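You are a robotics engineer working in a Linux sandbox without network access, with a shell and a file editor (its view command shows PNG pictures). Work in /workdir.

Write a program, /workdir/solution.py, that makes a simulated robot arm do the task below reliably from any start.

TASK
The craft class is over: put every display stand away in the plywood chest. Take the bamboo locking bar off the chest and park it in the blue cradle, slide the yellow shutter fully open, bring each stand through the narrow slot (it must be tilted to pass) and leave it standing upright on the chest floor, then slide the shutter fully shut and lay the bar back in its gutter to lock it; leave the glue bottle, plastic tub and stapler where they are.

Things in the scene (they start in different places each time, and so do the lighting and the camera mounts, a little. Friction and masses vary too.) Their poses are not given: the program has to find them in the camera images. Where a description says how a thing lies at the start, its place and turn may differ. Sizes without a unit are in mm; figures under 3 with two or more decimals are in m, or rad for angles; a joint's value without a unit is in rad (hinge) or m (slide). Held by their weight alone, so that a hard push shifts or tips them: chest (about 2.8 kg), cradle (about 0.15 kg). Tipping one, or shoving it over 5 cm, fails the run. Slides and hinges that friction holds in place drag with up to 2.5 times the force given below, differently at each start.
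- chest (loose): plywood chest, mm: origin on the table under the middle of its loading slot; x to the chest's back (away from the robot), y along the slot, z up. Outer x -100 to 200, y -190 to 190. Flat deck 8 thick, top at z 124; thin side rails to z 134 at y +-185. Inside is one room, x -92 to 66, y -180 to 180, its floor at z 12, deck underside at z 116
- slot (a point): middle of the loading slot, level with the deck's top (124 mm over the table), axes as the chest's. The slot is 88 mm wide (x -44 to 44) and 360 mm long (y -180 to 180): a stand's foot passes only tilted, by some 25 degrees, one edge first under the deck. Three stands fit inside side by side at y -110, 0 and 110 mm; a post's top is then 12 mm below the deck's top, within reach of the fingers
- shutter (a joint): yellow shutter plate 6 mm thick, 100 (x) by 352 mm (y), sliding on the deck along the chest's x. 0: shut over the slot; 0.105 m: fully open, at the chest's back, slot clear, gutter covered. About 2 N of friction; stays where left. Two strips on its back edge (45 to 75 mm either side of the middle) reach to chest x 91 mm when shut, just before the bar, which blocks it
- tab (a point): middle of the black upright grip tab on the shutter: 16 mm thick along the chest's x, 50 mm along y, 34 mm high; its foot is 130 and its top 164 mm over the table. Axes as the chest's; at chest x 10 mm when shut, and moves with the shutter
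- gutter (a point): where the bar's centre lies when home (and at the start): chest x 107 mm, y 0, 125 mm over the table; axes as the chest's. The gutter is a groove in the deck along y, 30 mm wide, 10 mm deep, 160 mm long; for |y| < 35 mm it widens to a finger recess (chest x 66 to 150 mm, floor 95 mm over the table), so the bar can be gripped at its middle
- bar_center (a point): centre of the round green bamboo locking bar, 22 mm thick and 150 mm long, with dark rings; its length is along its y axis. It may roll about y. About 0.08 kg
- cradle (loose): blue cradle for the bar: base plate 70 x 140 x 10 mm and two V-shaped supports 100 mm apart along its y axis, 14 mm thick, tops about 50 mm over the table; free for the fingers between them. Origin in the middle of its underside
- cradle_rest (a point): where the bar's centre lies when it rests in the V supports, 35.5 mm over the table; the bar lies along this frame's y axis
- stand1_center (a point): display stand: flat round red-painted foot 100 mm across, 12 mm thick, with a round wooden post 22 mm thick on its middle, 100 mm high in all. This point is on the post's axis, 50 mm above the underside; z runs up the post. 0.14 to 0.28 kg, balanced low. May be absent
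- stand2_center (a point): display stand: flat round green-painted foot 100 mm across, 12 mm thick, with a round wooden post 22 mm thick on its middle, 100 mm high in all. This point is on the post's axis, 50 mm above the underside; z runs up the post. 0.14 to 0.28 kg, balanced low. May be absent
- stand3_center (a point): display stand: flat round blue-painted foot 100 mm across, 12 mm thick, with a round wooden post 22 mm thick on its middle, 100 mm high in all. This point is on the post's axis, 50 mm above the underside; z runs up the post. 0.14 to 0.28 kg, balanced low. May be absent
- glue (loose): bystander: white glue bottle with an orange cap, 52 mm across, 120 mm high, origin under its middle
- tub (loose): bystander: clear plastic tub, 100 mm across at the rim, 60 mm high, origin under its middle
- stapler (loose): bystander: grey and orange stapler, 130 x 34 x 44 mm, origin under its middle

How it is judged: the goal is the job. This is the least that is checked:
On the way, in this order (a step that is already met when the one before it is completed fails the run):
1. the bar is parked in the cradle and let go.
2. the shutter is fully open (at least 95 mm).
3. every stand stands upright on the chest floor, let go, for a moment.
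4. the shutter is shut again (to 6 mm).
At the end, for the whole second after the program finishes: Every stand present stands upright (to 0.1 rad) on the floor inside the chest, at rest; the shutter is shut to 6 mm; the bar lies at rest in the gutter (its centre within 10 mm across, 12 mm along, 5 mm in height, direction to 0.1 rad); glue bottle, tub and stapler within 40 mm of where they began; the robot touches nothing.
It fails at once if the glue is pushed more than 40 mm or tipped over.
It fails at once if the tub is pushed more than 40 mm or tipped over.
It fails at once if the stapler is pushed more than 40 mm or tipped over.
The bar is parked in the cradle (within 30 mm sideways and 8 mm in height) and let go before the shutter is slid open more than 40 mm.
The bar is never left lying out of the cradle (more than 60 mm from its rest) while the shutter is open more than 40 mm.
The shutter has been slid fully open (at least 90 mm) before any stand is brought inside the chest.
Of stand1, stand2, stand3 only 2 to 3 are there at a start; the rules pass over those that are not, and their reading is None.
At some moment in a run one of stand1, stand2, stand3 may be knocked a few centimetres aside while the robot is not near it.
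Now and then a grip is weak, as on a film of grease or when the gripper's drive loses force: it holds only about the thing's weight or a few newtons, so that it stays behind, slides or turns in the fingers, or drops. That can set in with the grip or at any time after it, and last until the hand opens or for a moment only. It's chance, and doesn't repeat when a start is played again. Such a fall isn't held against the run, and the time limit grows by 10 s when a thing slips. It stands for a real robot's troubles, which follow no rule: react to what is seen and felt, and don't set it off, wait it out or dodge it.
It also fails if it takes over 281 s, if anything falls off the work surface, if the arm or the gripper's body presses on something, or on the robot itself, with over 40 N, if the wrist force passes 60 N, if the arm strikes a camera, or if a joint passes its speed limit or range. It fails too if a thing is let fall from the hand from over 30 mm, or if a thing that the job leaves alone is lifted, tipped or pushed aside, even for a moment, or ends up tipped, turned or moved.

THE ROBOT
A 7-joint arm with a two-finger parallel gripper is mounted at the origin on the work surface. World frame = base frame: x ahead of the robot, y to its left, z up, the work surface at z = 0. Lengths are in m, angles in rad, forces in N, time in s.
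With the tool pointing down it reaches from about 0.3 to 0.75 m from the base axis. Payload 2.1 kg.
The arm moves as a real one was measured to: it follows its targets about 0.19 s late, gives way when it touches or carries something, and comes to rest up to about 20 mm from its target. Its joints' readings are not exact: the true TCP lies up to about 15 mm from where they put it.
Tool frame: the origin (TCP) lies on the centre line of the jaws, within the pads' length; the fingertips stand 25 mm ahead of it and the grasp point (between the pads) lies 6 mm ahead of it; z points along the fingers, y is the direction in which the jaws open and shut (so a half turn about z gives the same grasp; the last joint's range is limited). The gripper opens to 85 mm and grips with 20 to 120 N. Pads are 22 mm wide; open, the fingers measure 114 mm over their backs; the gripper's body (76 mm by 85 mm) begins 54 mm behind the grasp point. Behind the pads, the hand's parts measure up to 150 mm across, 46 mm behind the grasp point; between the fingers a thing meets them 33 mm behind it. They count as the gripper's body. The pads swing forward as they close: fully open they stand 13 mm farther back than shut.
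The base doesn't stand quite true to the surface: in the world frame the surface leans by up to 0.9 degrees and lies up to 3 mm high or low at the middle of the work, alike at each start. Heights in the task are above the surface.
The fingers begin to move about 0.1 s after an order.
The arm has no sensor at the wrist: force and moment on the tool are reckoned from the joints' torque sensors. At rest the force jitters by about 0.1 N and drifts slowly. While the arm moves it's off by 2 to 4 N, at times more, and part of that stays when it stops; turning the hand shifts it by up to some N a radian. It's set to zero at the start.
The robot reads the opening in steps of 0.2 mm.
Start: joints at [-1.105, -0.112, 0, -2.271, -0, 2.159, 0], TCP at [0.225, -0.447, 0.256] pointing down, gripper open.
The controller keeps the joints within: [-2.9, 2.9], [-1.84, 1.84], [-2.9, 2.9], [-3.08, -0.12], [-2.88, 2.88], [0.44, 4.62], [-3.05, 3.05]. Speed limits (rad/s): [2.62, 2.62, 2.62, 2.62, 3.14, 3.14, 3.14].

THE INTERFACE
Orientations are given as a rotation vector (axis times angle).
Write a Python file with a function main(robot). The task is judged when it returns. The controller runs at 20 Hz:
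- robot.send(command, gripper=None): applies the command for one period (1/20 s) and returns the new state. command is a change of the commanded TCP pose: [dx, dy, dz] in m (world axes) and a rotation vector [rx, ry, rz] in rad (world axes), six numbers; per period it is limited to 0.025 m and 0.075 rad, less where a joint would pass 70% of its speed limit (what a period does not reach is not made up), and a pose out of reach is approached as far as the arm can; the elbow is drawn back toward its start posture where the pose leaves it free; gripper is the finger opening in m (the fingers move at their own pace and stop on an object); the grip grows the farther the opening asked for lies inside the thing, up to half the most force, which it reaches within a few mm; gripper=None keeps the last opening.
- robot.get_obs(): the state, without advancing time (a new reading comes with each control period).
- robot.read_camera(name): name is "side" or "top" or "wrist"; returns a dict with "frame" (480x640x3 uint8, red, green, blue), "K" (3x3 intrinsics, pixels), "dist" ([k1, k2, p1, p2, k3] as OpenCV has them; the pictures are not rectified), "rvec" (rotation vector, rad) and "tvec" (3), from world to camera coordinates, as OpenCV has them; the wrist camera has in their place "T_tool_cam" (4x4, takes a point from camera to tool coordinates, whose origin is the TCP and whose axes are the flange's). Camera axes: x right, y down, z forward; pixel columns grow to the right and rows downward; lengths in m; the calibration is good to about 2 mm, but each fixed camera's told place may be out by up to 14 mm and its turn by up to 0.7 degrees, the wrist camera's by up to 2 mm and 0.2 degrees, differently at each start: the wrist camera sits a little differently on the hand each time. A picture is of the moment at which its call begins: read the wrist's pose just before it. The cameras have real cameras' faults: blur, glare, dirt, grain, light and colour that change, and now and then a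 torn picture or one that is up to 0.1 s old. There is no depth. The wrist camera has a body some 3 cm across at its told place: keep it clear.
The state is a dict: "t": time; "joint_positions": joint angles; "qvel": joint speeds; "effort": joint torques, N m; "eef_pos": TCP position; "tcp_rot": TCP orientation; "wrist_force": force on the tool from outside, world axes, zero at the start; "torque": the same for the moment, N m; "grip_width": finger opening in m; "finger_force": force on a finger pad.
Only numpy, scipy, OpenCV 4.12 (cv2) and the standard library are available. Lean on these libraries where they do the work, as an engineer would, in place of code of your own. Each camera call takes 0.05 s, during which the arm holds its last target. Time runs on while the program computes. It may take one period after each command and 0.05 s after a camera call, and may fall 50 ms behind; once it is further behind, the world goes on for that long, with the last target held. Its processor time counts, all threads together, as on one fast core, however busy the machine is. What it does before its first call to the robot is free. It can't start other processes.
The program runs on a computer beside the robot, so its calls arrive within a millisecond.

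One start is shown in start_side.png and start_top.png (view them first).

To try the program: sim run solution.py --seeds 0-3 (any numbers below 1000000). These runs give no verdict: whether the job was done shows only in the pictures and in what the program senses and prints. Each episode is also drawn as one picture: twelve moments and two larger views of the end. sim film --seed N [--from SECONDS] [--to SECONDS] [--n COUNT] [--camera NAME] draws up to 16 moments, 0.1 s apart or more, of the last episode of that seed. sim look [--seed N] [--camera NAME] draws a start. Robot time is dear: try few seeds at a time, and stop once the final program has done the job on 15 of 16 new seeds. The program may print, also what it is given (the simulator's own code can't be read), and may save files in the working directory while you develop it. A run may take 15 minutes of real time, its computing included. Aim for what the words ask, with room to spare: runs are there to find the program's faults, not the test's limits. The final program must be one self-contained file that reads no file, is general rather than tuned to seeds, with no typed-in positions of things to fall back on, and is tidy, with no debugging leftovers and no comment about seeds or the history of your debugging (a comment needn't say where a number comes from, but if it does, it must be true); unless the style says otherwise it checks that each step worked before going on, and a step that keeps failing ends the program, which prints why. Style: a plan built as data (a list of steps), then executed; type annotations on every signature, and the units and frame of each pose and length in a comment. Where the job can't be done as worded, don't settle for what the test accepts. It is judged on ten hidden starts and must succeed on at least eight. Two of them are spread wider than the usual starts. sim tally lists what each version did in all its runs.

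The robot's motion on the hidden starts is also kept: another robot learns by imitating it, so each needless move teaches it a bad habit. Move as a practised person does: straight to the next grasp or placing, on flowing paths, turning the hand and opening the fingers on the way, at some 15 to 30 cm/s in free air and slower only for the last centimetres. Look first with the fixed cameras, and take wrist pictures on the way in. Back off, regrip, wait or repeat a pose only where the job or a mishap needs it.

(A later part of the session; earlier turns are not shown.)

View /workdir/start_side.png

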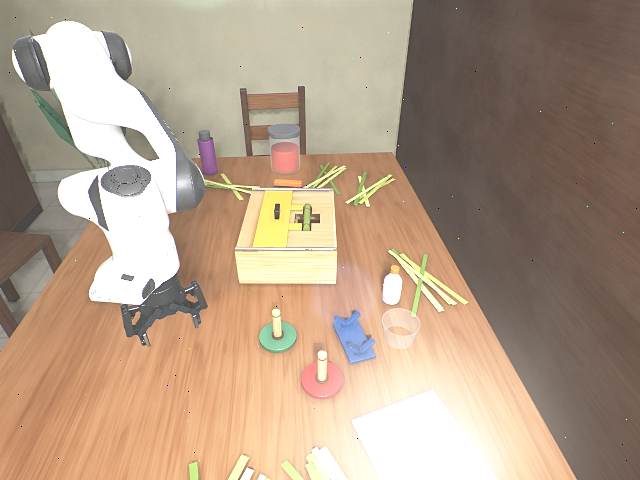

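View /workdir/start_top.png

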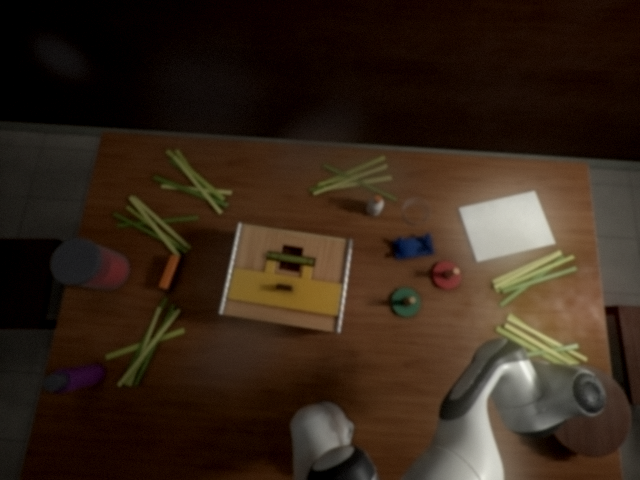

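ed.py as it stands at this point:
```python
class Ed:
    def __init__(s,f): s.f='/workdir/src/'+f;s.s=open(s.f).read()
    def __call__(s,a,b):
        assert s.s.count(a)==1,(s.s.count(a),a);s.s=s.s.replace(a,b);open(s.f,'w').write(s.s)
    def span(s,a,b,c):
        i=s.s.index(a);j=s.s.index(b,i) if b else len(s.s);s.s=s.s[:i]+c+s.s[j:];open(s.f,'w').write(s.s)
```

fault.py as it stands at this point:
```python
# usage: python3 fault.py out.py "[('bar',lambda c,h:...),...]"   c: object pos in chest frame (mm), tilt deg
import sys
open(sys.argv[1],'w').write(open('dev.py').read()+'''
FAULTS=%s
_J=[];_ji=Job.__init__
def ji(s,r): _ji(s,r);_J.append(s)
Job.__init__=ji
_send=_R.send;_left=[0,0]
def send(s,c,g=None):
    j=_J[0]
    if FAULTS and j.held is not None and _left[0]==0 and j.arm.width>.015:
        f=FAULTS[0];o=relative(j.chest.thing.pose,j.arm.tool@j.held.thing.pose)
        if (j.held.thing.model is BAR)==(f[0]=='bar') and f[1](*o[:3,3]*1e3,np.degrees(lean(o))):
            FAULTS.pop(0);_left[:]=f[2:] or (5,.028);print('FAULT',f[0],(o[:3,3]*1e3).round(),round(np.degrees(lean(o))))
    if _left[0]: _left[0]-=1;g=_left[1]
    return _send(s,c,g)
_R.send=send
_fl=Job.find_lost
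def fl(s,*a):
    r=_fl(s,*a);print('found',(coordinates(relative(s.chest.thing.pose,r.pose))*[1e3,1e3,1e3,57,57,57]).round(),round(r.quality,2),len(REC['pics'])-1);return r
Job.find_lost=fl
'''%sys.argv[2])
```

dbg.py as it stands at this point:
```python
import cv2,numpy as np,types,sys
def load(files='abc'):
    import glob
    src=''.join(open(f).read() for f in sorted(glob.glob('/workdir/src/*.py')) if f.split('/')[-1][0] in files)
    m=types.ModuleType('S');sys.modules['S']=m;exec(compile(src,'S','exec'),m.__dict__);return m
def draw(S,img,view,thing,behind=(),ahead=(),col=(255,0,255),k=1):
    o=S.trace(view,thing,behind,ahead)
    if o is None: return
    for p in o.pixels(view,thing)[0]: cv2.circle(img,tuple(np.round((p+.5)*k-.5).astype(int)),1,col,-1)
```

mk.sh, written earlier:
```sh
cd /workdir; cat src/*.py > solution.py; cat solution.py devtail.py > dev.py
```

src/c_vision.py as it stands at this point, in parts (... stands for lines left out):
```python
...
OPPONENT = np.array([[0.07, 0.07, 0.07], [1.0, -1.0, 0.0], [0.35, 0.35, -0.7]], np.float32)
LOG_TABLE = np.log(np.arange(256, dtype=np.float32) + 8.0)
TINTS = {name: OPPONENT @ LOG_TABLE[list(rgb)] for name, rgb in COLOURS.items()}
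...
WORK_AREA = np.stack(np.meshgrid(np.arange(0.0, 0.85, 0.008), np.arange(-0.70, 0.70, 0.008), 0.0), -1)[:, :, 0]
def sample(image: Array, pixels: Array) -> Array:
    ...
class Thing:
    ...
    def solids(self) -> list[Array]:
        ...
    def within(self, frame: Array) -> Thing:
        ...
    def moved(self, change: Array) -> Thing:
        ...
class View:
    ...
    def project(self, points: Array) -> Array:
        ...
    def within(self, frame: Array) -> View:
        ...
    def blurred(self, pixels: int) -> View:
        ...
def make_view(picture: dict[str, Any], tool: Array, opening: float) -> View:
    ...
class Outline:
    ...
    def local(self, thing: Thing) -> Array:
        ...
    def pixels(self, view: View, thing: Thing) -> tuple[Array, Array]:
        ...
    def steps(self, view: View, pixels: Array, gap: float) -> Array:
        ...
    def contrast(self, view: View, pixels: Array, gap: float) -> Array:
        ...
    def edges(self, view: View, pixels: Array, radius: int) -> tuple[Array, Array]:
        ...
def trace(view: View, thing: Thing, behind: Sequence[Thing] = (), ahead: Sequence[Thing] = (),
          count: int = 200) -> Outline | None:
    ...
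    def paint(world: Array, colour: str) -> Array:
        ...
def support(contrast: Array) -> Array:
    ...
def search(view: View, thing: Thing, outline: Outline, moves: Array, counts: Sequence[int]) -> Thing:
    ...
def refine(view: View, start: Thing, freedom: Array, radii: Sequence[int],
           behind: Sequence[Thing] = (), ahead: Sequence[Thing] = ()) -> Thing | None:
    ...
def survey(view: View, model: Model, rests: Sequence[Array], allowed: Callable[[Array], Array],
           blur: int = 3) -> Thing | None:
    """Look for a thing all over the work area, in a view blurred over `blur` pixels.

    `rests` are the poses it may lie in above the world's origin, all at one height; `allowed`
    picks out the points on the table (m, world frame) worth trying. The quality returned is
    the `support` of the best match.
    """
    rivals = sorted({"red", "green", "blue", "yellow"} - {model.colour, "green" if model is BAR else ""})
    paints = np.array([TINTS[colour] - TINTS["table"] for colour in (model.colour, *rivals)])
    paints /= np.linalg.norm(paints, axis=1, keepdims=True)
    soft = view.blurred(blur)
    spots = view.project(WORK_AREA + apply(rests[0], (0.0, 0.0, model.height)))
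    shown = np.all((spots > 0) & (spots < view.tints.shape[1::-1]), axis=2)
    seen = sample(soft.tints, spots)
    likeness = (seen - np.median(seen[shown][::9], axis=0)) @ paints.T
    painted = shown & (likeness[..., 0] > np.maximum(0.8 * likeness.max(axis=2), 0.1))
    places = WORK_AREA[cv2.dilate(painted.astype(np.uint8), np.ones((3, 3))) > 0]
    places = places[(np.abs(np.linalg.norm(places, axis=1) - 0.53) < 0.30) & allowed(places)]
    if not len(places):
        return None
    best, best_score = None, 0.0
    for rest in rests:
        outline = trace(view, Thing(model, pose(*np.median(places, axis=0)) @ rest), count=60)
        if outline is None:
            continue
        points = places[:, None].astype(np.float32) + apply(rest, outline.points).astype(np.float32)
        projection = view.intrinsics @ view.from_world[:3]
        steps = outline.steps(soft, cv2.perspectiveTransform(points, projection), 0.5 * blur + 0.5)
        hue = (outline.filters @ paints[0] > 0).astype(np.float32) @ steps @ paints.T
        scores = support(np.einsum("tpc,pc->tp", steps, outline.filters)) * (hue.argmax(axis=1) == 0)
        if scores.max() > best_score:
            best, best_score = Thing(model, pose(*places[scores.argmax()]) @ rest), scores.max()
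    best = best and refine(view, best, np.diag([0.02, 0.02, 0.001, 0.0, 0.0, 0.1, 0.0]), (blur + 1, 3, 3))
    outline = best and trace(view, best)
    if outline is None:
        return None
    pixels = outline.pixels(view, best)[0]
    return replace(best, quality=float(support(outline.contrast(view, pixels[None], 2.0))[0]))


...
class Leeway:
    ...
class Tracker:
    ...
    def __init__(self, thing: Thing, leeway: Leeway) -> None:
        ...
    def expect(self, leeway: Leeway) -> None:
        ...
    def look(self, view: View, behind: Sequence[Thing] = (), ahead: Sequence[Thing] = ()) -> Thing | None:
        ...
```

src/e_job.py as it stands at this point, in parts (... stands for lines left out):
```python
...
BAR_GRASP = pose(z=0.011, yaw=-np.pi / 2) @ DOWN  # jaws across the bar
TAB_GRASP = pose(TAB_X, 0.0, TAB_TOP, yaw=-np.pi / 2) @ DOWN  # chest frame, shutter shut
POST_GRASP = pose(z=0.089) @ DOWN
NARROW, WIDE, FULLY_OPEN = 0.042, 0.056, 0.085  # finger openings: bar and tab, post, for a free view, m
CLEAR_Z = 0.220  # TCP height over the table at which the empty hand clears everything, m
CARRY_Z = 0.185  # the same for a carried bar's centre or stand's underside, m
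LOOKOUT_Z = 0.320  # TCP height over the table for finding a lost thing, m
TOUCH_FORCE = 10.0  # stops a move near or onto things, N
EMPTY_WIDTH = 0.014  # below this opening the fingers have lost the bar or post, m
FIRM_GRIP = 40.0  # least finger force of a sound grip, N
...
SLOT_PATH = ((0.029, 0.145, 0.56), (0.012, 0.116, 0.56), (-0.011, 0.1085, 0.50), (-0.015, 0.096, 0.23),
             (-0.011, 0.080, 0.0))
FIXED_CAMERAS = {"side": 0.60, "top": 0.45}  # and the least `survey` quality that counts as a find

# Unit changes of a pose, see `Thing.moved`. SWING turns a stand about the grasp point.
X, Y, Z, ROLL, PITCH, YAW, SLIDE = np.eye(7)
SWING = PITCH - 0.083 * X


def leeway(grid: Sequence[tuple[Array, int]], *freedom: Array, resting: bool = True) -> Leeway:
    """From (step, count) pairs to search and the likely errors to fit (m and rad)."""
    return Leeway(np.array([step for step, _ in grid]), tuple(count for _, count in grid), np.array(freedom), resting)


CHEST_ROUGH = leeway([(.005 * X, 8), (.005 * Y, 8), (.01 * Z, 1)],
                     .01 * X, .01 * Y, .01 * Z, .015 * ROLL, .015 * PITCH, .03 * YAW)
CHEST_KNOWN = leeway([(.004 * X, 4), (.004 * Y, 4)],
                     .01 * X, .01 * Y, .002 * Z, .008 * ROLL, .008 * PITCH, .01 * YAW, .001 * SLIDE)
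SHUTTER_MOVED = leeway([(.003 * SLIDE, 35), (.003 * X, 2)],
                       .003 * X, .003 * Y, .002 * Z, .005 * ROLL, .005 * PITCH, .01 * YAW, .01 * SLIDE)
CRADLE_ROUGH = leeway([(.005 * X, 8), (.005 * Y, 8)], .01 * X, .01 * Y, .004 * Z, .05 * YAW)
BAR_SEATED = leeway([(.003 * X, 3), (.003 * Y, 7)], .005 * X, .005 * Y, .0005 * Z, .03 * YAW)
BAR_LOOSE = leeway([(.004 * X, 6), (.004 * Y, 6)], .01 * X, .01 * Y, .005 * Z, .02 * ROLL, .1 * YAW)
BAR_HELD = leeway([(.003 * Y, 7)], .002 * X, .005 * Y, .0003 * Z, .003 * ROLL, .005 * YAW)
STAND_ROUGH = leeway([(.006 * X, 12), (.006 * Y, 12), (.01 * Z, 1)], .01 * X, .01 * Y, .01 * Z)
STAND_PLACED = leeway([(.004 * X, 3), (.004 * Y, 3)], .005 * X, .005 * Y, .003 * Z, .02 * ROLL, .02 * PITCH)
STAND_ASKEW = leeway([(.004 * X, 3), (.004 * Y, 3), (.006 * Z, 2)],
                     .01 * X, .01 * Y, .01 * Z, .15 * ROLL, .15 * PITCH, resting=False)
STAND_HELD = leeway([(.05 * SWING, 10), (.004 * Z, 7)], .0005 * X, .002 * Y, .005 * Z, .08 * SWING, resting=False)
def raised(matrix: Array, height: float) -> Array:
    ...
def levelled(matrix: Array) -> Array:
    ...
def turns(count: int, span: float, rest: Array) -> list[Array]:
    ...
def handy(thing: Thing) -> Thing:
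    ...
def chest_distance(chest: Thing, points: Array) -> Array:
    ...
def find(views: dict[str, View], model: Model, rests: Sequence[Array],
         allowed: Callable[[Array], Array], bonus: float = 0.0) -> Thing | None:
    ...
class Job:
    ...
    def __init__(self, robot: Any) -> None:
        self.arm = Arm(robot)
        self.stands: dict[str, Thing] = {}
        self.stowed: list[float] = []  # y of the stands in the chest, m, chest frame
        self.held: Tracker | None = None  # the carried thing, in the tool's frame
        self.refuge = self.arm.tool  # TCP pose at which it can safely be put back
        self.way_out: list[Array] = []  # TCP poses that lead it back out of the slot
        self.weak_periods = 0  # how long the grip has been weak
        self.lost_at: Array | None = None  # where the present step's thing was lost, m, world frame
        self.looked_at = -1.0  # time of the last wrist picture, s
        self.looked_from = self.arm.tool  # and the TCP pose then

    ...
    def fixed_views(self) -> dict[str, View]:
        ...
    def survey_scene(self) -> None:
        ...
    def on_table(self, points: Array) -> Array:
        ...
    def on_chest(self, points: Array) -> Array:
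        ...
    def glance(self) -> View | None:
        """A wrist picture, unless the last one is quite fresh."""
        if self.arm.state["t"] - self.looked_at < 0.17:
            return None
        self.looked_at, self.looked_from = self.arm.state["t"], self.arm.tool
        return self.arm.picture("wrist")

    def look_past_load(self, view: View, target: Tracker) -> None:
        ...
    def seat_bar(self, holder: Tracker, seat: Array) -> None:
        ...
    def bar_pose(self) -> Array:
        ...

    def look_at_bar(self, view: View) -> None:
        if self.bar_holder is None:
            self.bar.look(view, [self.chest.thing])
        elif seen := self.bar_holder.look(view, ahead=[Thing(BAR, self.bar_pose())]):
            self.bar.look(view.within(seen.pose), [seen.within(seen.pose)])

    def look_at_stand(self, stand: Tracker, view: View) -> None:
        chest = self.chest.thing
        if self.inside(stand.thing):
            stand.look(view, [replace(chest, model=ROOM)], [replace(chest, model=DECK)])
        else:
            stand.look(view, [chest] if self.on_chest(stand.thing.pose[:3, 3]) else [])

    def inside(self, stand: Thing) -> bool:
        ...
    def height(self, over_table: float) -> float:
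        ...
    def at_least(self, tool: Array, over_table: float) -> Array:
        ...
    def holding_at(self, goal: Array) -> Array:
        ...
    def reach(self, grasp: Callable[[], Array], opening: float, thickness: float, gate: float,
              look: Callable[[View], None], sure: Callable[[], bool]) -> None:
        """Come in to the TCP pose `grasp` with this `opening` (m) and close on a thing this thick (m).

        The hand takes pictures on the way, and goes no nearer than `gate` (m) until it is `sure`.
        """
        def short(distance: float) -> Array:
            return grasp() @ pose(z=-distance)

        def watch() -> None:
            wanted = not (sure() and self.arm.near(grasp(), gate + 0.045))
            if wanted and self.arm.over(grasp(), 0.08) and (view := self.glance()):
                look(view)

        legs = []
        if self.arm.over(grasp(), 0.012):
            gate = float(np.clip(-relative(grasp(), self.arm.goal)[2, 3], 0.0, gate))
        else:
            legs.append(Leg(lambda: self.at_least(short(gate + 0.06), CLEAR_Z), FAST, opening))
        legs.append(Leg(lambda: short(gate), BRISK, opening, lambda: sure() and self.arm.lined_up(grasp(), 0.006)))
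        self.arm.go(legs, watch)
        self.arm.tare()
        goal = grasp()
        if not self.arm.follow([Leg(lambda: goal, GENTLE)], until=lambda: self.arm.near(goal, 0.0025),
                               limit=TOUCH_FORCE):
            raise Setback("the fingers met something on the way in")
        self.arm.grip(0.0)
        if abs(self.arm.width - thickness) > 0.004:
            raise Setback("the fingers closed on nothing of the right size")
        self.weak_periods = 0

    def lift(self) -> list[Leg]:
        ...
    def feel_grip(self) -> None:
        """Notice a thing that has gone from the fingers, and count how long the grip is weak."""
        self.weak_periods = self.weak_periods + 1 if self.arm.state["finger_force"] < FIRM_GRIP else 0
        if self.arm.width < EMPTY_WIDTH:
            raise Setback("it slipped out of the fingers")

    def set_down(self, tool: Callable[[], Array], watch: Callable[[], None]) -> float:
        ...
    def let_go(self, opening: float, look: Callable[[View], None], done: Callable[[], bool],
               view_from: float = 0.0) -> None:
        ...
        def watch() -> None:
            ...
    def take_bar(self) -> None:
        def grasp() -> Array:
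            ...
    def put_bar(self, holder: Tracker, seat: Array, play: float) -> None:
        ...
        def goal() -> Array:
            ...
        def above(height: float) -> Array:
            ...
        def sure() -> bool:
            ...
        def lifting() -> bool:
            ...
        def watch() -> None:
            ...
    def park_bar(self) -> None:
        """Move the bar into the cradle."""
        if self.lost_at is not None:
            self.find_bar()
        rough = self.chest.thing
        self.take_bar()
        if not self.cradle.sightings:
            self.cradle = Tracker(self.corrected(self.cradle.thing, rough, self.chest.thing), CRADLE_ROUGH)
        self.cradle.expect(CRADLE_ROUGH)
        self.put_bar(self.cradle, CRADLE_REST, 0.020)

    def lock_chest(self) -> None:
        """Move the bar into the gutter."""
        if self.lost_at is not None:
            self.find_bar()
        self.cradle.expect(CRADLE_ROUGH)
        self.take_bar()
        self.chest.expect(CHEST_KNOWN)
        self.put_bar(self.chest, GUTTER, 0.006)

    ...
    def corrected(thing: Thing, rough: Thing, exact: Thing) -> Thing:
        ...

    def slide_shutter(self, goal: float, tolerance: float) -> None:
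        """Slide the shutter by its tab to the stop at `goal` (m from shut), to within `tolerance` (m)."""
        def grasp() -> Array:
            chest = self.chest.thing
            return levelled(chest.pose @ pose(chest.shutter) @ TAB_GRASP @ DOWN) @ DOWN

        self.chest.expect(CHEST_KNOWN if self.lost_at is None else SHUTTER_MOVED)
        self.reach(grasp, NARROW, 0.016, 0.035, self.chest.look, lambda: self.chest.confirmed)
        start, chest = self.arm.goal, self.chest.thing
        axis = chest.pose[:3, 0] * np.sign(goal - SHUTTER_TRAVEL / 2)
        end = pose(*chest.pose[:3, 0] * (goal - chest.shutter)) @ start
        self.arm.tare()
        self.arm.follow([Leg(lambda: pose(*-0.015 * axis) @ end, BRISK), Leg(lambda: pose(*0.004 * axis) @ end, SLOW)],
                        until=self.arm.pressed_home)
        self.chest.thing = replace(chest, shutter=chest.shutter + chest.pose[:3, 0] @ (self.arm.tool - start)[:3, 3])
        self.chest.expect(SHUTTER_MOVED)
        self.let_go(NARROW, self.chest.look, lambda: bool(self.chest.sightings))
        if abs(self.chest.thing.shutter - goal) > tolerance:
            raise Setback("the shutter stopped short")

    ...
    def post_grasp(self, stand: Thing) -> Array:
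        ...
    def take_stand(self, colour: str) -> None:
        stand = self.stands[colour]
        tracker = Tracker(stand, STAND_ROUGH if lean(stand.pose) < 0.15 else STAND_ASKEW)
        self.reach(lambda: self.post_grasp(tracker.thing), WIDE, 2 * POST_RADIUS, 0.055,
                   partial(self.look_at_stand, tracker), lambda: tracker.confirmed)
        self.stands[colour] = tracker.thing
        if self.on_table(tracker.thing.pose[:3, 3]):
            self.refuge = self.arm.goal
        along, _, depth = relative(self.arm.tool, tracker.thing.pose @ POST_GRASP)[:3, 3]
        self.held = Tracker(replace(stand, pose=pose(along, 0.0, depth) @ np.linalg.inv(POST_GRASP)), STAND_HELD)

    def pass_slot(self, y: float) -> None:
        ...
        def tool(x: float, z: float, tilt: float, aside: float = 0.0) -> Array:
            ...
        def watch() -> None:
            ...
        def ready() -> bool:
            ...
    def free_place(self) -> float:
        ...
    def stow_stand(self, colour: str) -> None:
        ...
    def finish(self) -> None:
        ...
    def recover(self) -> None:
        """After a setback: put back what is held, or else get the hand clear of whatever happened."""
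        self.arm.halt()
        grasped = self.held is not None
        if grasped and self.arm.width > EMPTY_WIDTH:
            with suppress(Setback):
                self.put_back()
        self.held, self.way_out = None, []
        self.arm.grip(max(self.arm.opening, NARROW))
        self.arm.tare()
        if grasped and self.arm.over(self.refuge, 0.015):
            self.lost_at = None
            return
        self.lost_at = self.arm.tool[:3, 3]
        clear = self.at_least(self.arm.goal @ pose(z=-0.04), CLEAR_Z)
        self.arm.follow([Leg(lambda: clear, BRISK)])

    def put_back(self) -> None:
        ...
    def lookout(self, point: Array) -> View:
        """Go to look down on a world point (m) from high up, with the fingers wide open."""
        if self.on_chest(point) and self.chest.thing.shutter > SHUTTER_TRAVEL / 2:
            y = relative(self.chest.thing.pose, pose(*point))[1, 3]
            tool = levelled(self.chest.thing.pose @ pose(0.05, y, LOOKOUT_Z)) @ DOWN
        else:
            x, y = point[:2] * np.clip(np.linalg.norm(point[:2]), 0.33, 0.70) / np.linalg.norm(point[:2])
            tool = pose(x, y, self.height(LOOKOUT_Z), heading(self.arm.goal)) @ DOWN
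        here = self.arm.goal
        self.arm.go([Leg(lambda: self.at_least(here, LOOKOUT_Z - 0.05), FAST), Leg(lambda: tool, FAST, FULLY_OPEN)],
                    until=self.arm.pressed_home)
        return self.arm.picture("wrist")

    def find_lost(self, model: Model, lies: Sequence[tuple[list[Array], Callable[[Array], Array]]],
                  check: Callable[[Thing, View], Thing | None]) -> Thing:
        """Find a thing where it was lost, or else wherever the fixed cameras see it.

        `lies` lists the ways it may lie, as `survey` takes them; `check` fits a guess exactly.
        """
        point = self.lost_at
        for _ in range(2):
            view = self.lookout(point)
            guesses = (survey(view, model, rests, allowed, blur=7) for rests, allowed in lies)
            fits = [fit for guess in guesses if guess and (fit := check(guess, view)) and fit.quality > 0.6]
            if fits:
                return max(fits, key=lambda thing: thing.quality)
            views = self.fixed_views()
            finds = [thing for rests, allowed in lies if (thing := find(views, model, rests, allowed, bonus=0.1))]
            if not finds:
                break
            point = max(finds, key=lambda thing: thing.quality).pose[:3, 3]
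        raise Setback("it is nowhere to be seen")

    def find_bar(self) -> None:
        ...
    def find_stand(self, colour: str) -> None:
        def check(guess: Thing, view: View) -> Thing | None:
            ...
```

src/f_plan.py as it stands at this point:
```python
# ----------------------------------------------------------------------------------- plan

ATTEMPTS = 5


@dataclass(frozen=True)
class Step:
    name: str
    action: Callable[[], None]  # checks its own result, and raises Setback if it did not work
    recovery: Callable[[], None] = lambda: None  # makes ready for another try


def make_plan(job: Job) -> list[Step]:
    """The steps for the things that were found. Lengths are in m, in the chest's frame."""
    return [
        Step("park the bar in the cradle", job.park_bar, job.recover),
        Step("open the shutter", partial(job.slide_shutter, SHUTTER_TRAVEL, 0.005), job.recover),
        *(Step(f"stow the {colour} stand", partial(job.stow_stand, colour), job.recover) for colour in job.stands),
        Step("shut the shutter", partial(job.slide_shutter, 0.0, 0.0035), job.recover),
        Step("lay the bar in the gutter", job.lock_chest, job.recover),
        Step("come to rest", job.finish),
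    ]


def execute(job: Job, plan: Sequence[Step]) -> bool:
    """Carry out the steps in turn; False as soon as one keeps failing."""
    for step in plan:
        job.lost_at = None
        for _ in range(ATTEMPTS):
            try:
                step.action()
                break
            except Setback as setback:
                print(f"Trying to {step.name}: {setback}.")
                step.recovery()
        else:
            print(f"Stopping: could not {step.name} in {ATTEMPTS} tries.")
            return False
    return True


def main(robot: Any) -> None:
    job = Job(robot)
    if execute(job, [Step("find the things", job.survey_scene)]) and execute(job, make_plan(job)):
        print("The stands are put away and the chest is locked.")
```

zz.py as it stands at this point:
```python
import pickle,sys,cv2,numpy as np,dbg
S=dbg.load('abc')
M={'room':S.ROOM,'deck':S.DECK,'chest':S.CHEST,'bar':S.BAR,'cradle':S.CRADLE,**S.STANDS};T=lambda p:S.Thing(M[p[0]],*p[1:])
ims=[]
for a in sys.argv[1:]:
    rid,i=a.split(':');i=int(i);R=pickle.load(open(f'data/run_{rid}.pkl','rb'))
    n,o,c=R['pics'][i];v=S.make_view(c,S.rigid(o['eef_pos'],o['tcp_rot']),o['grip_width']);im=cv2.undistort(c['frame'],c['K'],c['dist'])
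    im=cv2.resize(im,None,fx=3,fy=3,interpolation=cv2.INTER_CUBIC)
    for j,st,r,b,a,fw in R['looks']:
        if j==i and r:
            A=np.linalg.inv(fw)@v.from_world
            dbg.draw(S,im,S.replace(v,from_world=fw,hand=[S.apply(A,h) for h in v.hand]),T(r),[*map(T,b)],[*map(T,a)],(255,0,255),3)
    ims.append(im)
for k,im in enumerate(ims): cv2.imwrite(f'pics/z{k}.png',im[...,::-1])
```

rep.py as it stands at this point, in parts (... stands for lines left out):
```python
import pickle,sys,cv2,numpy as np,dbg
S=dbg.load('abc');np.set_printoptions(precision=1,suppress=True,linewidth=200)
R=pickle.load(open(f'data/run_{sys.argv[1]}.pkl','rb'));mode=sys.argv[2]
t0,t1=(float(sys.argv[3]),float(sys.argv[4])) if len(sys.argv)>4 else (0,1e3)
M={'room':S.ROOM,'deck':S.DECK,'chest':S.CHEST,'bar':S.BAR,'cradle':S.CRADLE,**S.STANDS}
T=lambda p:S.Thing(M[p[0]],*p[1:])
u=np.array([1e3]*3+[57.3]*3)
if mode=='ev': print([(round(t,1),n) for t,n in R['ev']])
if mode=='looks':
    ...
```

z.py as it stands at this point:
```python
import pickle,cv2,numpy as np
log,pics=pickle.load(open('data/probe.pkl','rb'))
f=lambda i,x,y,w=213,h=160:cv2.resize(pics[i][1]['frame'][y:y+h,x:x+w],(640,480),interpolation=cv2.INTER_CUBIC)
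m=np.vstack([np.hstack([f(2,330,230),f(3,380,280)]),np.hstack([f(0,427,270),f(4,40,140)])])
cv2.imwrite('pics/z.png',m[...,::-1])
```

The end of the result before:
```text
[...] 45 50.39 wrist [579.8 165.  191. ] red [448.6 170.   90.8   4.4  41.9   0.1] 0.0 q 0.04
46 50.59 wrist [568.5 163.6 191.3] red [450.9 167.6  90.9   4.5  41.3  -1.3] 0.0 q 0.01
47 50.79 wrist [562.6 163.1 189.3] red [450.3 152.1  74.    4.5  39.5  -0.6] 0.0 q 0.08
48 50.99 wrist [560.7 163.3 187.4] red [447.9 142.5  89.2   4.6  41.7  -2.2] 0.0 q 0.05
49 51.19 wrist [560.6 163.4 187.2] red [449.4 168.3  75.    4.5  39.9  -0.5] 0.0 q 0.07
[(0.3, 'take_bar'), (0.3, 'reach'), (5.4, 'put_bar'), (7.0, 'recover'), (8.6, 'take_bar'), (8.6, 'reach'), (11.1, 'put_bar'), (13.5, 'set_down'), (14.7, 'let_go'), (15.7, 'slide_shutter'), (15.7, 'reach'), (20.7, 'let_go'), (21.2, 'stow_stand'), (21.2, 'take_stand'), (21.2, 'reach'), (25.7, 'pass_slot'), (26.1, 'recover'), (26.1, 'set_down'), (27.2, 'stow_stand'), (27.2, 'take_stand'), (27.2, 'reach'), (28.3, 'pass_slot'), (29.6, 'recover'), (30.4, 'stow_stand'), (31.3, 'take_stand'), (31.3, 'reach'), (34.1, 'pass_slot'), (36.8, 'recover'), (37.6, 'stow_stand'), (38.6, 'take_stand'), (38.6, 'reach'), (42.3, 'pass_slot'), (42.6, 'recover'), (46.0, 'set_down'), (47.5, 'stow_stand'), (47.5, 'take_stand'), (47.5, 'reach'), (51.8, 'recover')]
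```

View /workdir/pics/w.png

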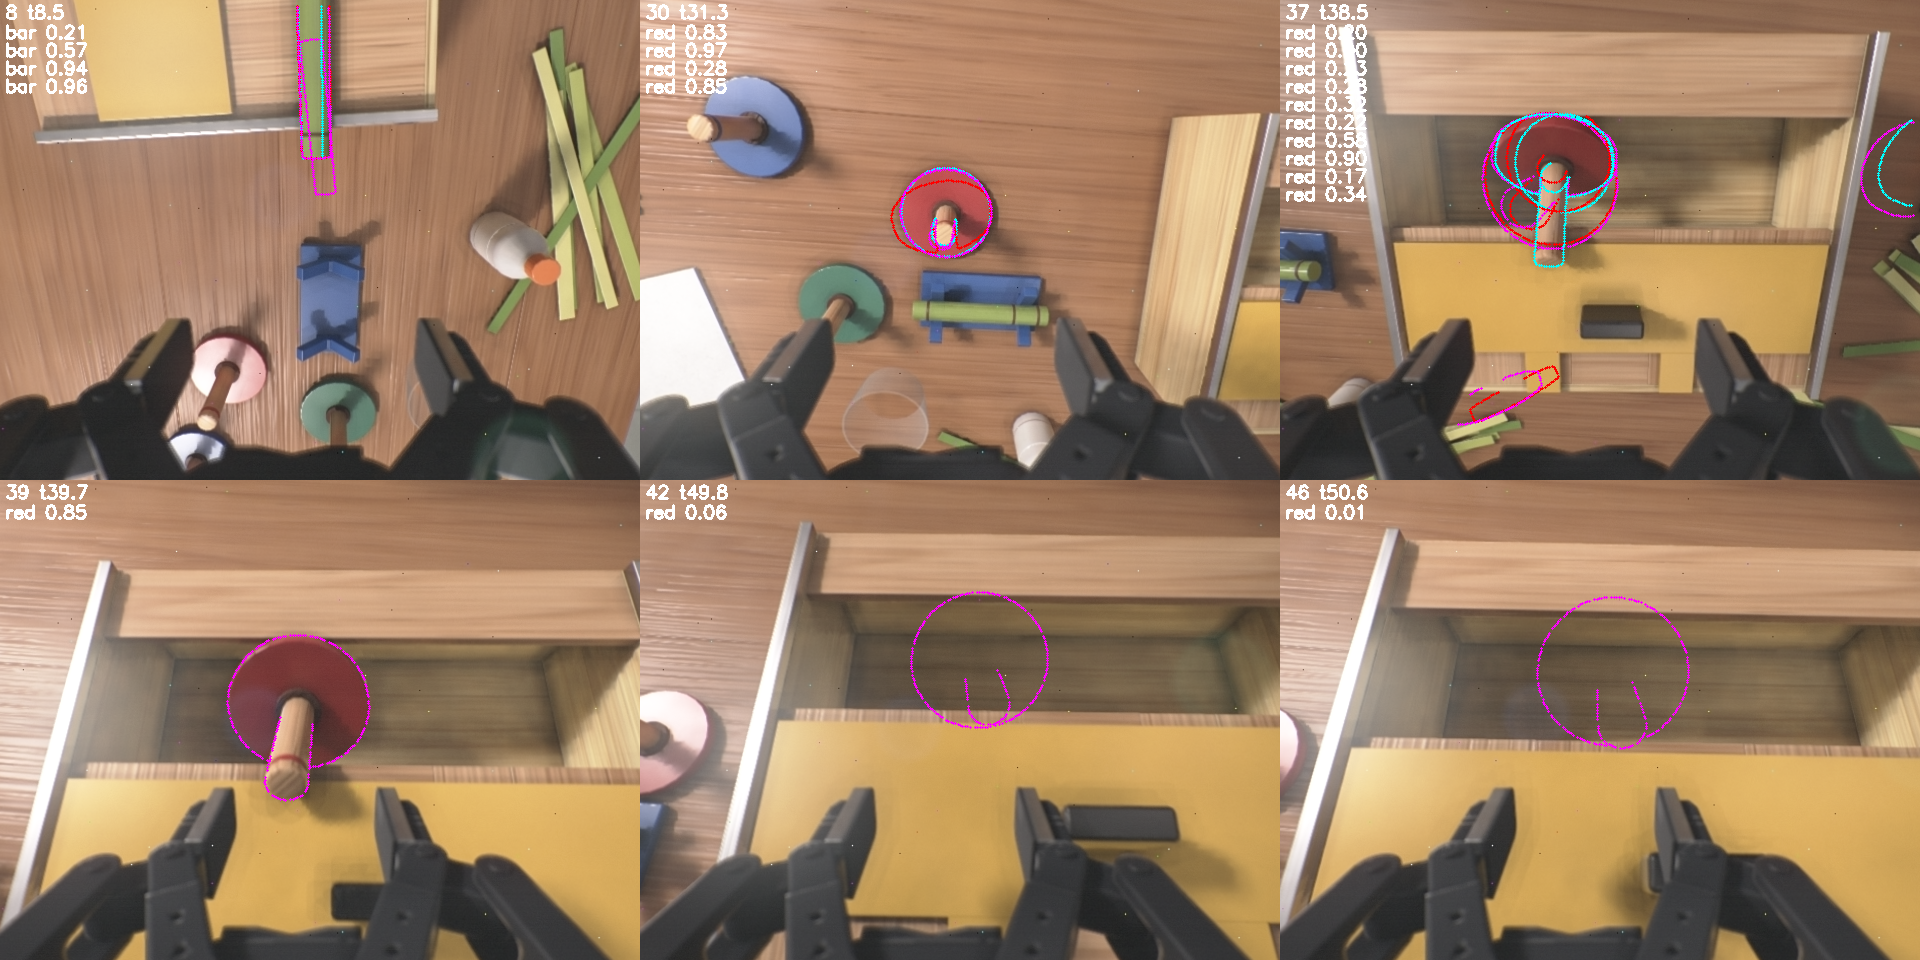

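```bash
cd /workdir; python3 - <<'E'
from ed import Ed
r=Ed('c_vision.py')
r('''           blur: int = 3) -> Thing | None:''','''           blur: int = 3, behind: Sequence[Thing] = ()) -> Thing | None:''')
r('''{model.colour, "green" if model is BAR else ""})''','''{model.colour}) if model is not BAR else []''')
r("@ rest), count=60)","@ rest), behind, count=60)")
r("(blur + 1, 3, 3))\n    outline = best and trace(view, best)","(blur + 1, 3, 3), behind)\n    outline = best and trace(view, best, behind)")
r=Ed('e_job.py')
r(".005 * Z, .02 * ROLL, .1 * YAW)",".005 * Z, .05 * ROLL, .1 * YAW)")
r('''        self.lost_at: Array | None = None  # where the present step's thing was lost, m, world frame
''','''        self.lost = False  # the present step's thing is not where it was thought to be
        self.last_known = self.arm.tool[:3, 3]  # where it was last seen or felt, m, world frame
''')
r('''            self.bar.look(view, [self.chest.thing])
''','''            self.bar.look(view, [self.cradle.thing, self.chest.thing])
''')
r('''        legs = []
        if self.arm.over(grasp(), 0.012):''','''        self.lost, self.last_known = False, grasp()[:3, 3]
        legs = []
        if self.arm.over(grasp(), 0.012):''')
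r('''        if self.arm.width < EMPTY_WIDTH:
''','''        if self.arm.state["finger_force"] > 0.5:
            self.last_known = self.arm.tool[:3, 3]
        if self.arm.width < EMPTY_WIDTH:
''')
r.s=r.s.replace("if self.lost_at is not None:","if self.lost:")
r("self.chest.expect(CHEST_KNOWN if self.lost_at is None else SHUTTER_MOVED)","self.chest.expect(SHUTTER_MOVED if self.lost else CHEST_KNOWN)")
r('''        self.stands[colour] = tracker.thing
        if self.on_table(tracker.thing.pose[:3, 3]):
            self.refuge = self.arm.goal
''','''        if self.on_table(tracker.thing.pose[:3, 3]):
            self.refuge = self.arm.goal
        self.stands[colour] = replace(stand, pose=self.refuge @ np.linalg.inv(POST_GRASP))
''')
r('''        if grasped and self.arm.over(self.refuge, 0.015):
            self.lost_at = None
            return
        self.lost_at = self.arm.tool[:3, 3]
        clear = self.at_least(self.arm.goal @ pose(z=-0.04), CLEAR_Z)
        self.arm.follow([Leg(lambda: clear, BRISK)])
''','''        self.lost = not (grasped and self.arm.over(self.refuge, 0.015))
        if self.lost and self.arm.goal[2, 3] < self.height(LOOKOUT_Z - 0.05):
            clear = self.at_least(self.arm.goal @ pose(z=-0.04), CLEAR_Z)
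            self.arm.follow([Leg(lambda: clear, BRISK)])
''')
r.span("    def find_lost",None,'''    def find_lost(self, model: Model, lies: Sequence[Lie], check: Callable[[Thing, View], Thing | None]) -> Thing:
        """Find a thing near where it was lost, or else wherever the fixed cameras see it.

        `lies` lists the ways it may lie; `check` fits a guess exactly.
        """
        point = self.last_known
        for _ in range(2):
            view = self.lookout(point)
            guesses = (survey(view, model, rests, allowed, 7, behind) for rests, allowed, behind in lies)
            fits = [fit for guess in guesses if guess and (fit := check(guess, view)) and fit.quality > 0.6]
            if fits:
                return max(fits, key=lambda thing: thing.quality)
            views = self.fixed_views()
            finds = [thing for rests, allowed, _ in lies if (thing := find(views, model, rests, allowed, 0.1))]
            if not finds:
                break
            point = max(finds, key=lambda thing: thing.quality).pose[:3, 3]
        raise Setback("it is nowhere to be seen")

    def find_bar(self) -> None:
        def check(guess: Thing, view: View) -> Thing | None:
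            return Tracker(guess, BAR_LOOSE).look(view, [self.cradle.thing, self.chest.thing])

        def on_cradle(points: Array) -> Array:
            return ~self.on_table(points) & ~self.on_chest(points)

        lies = [(turns(24, np.pi, pose(z=self.height(BAR_RADIUS))), self.on_table, []),
                (turns(24, np.pi, pose(z=self.height(0.032))), on_cradle, [self.cradle.thing]),
                (turns(24, np.pi, pose(z=self.height(DECK_Z + 0.008))), self.on_chest, [])]
        self.bar_holder, self.bar = None, Tracker(handy(self.find_lost(BAR, lies, check)), BAR_LOOSE)

    def find_stand(self, colour: str) -> None:
        def check(guess: Thing, view: View) -> Thing | None:
            return self.look_at_stand(Tracker(guess, STAND_ASKEW), view)

        yaw = heading(self.chest.thing.pose)
        wedged = [pose(0.0, 0.0, self.height(0.10), yaw, tilt) for tilt in (-0.9, -0.6, -0.3, 0.3, 0.6, 0.9)]
        lies = [([pose(z=self.height(0.0))], self.on_table, []),
                ([pose(z=self.height(DECK_Z))], self.on_chest, []),
                ([pose(z=self.height(FLOOR_Z))], self.on_chest, []),
                (wedged, self.on_chest, []),
                (turns(16, 2 * np.pi, pose(z=self.height(0.05), pitch=2.0)), self.on_table, [])]
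        self.stands[colour] = self.find_lost(STANDS[colour], lies, check)


''')
r('''    def look_at_stand(self, stand: Tracker, view: View) -> None:''','''    def look_at_stand(self, stand: Tracker, view: View) -> Thing | None:''')
r('''            stand.look(view, [replace(chest, model=ROOM)], [replace(chest, model=DECK)])
        else:
            stand.look(view,''','''            return stand.look(view, [replace(chest, model=ROOM)], [replace(chest, model=DECK)])
        return stand.look(view,''')
r('''        return self.arm.picture("wrist")

    def find_lost''','''        view = self.arm.picture("wrist", frames=3)
        if self.arm.over(self.cradle.thing.pose, 0.15):
            self.cradle.expect(CRADLE_ROUGH)
            self.cradle.look(view)
        return view

    def find_lost''')
r('''

def leeway(''','''
# A way that a thing may lie: the `rests`, `allowed` and `behind` of `survey`.
Lie = tuple[Sequence[Array], Callable[[Array], Array], Sequence[Thing]]


def leeway(''')
r=Ed('f_plan.py')
r("job.lost_at = None","job.lost = False")
r("ATTEMPTS = 5","ATTEMPTS = 6")
E
sh mk.sh
python3 fault.py f1.py "[('bar',lambda x,y,z,t:y<-130),('s',lambda x,y,z,t:t>25),('s',lambda x,y,z,t:y>-240 and z>150)]"
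python3 fault.py f2.py "[('bar',lambda x,y,z,t:y<-200),('s',lambda x,y,z,t:t>10),('s',lambda x,y,z,t:z<118 and 20<t<35 and abs(x)<20),('s',lambda x,y,z,t:y>-270 and z>150)]"
sim run f1.py --seeds 9; sim run f2.py --seeds 10
```

```text
seed 9: stopped at 81.32 s: the program stopped with an error, or used up its computing time (81.32 s, 2.67 s of it while the program computed)
  peaks (forces smoothed over 0.04 s; joint_speed as a share of its limit): {'wrist_N': 10.66, 'joint_speed': 0.52}
  printed:
    Traceback (most recent call last):
      File "/workdir/f1.py", line 1293, in main
        pickle.dump(REC,open(f'/workdir/data/run_{rid}.pkl','wb'));_print('rec',rid)
        ~~~~~~~~~~~^^^^^^^^^^^^^^^^^^^^^^^^^^^^^^^^^^^^^^^^^^^^^^^
    OSError: [Errno 27] File too large
    [7.1] FAULT bar [ 111. -132.  180.] 3
    [7.6] Trying to park the bar in the cradle: it slipped out of the fingers.
    [9.5] found [ 198. -261.    6.  -67.    1.   -2.] 0.87 10
    [35.3] FAULT s [ 19. 102. 149.] 25
    [35.8] Trying to stow the red stand: it slipped out of the fingers.
    [37.8] found [-27.  79.   7.  -4.  -1.   0.] 0.95 47
    [45.4] FAULT s [  28. -228.  182.] 1
    [45.6] Trying to stow the green stand: the grip is weak.
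    [47.1] Trying to stow the green stand: it is nowhere to be seen.
    [48.1] Trying to stow the green stand: it is nowhere to be seen.
    [49.1] Trying to stow the green stand: it is nowhere to be seen.
    [50.1] found [ -24. -134.    2.   -4.   -1.    1.] 0.9 81
    [74.4] Trying to lay the bar in the gutter: the grip is weak.
    [81.3] The stands are put away and the chest is locked.
seed 9 drawn, picture: /workdir/pics/film_29_9.png
1 run
seed 10: stopped at 69.56 s: the program stopped with an error, or used up its computing time (69.56 s, 1.46 s of it while the program computed)
  peaks (forces smoothed over 0.04 s; joint_speed as a share of its limit): {'wrist_N': 8.96, 'joint_speed': 0.57}
  printed:
    Traceback (most recent call last):
      File "/workdir/f2.py", line 1293, in main
        pickle.dump(REC,open(f'/workdir/data/run_{rid}.pkl','wb'));_print('rec',rid)
        ~~~~~~~~~~~^^^^^^^^^^^^^^^^^^^^^^^^^^^^^^^^^^^^^^^^^^^^^^^
    OSError: [Errno 27] File too large
    [7.5] FAULT bar [ 107. -201.  182.] 3
    [8.0] Trying to park the bar in the cradle: it slipped out of the fingers.
    [9.9] found [  97. -290.   19.   17.    2.    4.] 0.84 12
    [32.1] FAULT s [ 10.  43. 158.] 12
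    [32.7] Trying to stow the green stand: it slipped out of the fingers.
    [34.6] found [-12.  26.   6.   5.  -1.   0.] 1.0 55
    [44.6] FAULT s [   7. -101.  116.] 31
    [45.1] Trying to stow the blue stand: it slipped out of the fingers.
    [47.1] found [   3. -109.    9.    4.   -1.   -0.] 0.98 68
    [61.5] Trying to lay the bar in the gutter: the bar does not lie in its seat.
    [63.0] found [111.   3. 123.  -0.   2.  -0.] 0.96 91
    [69.6] The stands are put away and the chest is locked.
seed 10 drawn, picture: /workdir/pics/film_30_10.png
1 run
```

```bash
cd /workdir; ls -laS data | head -4; sim film --seed 9 --from 45.3 --to 50.5 --n 12 --camera wrist; python3 - <<'E'
s=open('devtail.py').read()
s=s.replace("    pickle.dump(REC,","    P=REC.pop('pics');REC['n']=len(P)\n    for k in range(0,len(P),40): pickle.dump(P[k:k+40],open(f'/workdir/data/run_{rid}_{k}.pkl','wb'))\n    pickle.dump(REC,")
open('devtail.py','w').write(s)
open('dbg.py','a').write('''
def rec(rid):
    import pickle
    R=pickle.load(open(f'/workdir/data/run_{rid}.pkl','rb'))
    if 'pics' not in R: R['pics']=[p for k in range(0,R['n'],40) for p in pickle.load(open(f'/workdir/data/run_{rid}_{k}.pkl','rb'))]
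    return R
''')
import re
for f in ('rep.py','summ.py','clr.py','zz.py','refit.py'):
    s=open(f).read();s=s.replace("pickle.load(open(f'data/run_{rid}.pkl','rb'))","dbg.rec(rid)").replace("pickle.load(open(f'data/run_{sys.argv[1]}.pkl','rb'))","dbg.rec(sys.argv[1])");open(f,'w').write(s)
E
df -h /workdir | tail -1; ls pics | grep part
```

```text
total 765712
-rw-r--r-- 1 agent agent 67108864 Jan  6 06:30 run_36524.pkl
-rw-r--r-- 1 agent agent 67108864 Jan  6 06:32 run_58937.pkl
-rw-r--r-- 1 agent agent 59725645 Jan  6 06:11 run_18297.pkl
picture: /workdir/pics/part_1_9.png
/dev/vda        252G  3.2G   78G   4% /
part_0_9.png
part_1_9.png
```

View /workdir/pics/part_1_9.png

View /workdir/pics/film_30_10.png

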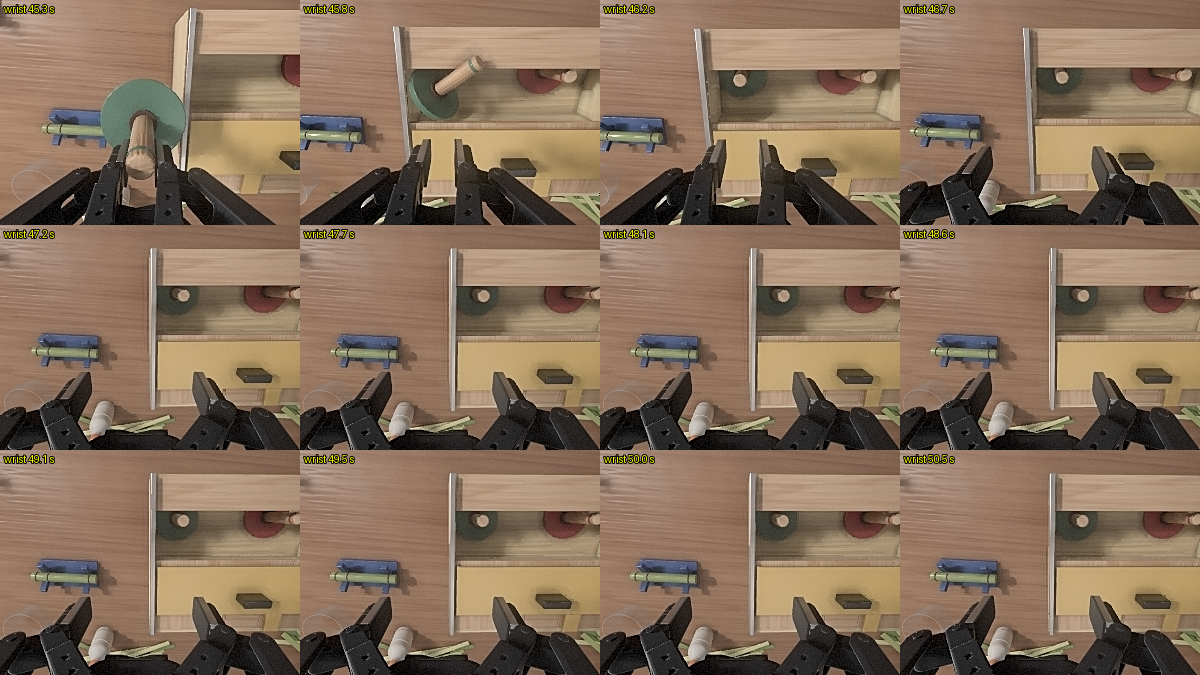

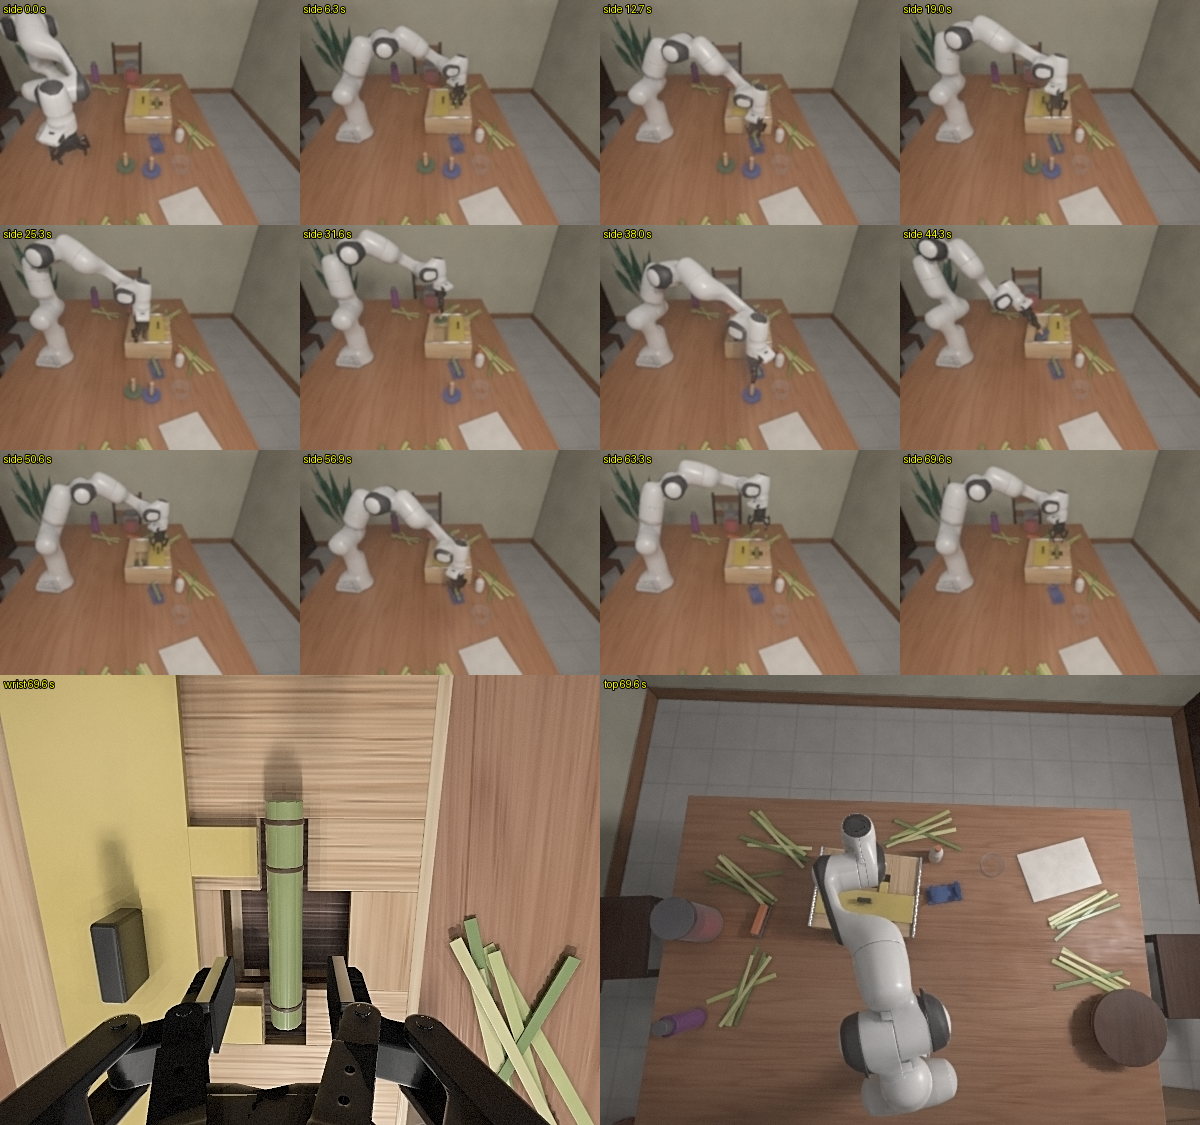

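```bash
cd /workdir; rm data/run_36524.pkl data/run_58937.pkl; cat > rings.py <<'E'
import dbg,cv2,numpy as np
S=dbg.load('abc');rows=[]
for rid in ('48969','18297','02006','76858','74500','92385'):
    R=dbg.rec(rid);L=[l for l in R['looks'] if l[1][0]=='bar' and l[2]]
    for l in (L[1],[l for l in L if l[3] and l[3][0][0]=='cradle' and abs(l[2][1][2,2]-1)<.1][-3]):
        n,o,c=R['pics'][l[0]];v=S.replace(S.make_view(c,np.eye(4),.04),from_world=l[5])
        Y,X=np.meshgrid(np.arange(-.09,.09,.0001),np.arange(-.004,.004,.0001));P=np.stack([X,Y,np.sqrt(.011**2-X**2)],-1)
        im=S.sample(v.colours,v.project(S.apply(l[2][1],P)));rows.append(im)
m=np.vstack(rows)
for y in range(-90,90,10): cv2.putText(m,str(y),((y+90)*10,14),0,.5,(255,0,0));cv2.line(m,((y+90)*10,0),((y+90)*10,40),(255,0,0))
cv2.imwrite('pics/z.png',m[...,::-1])
E
python3 rings.py
```

View /workdir/pics/z.png

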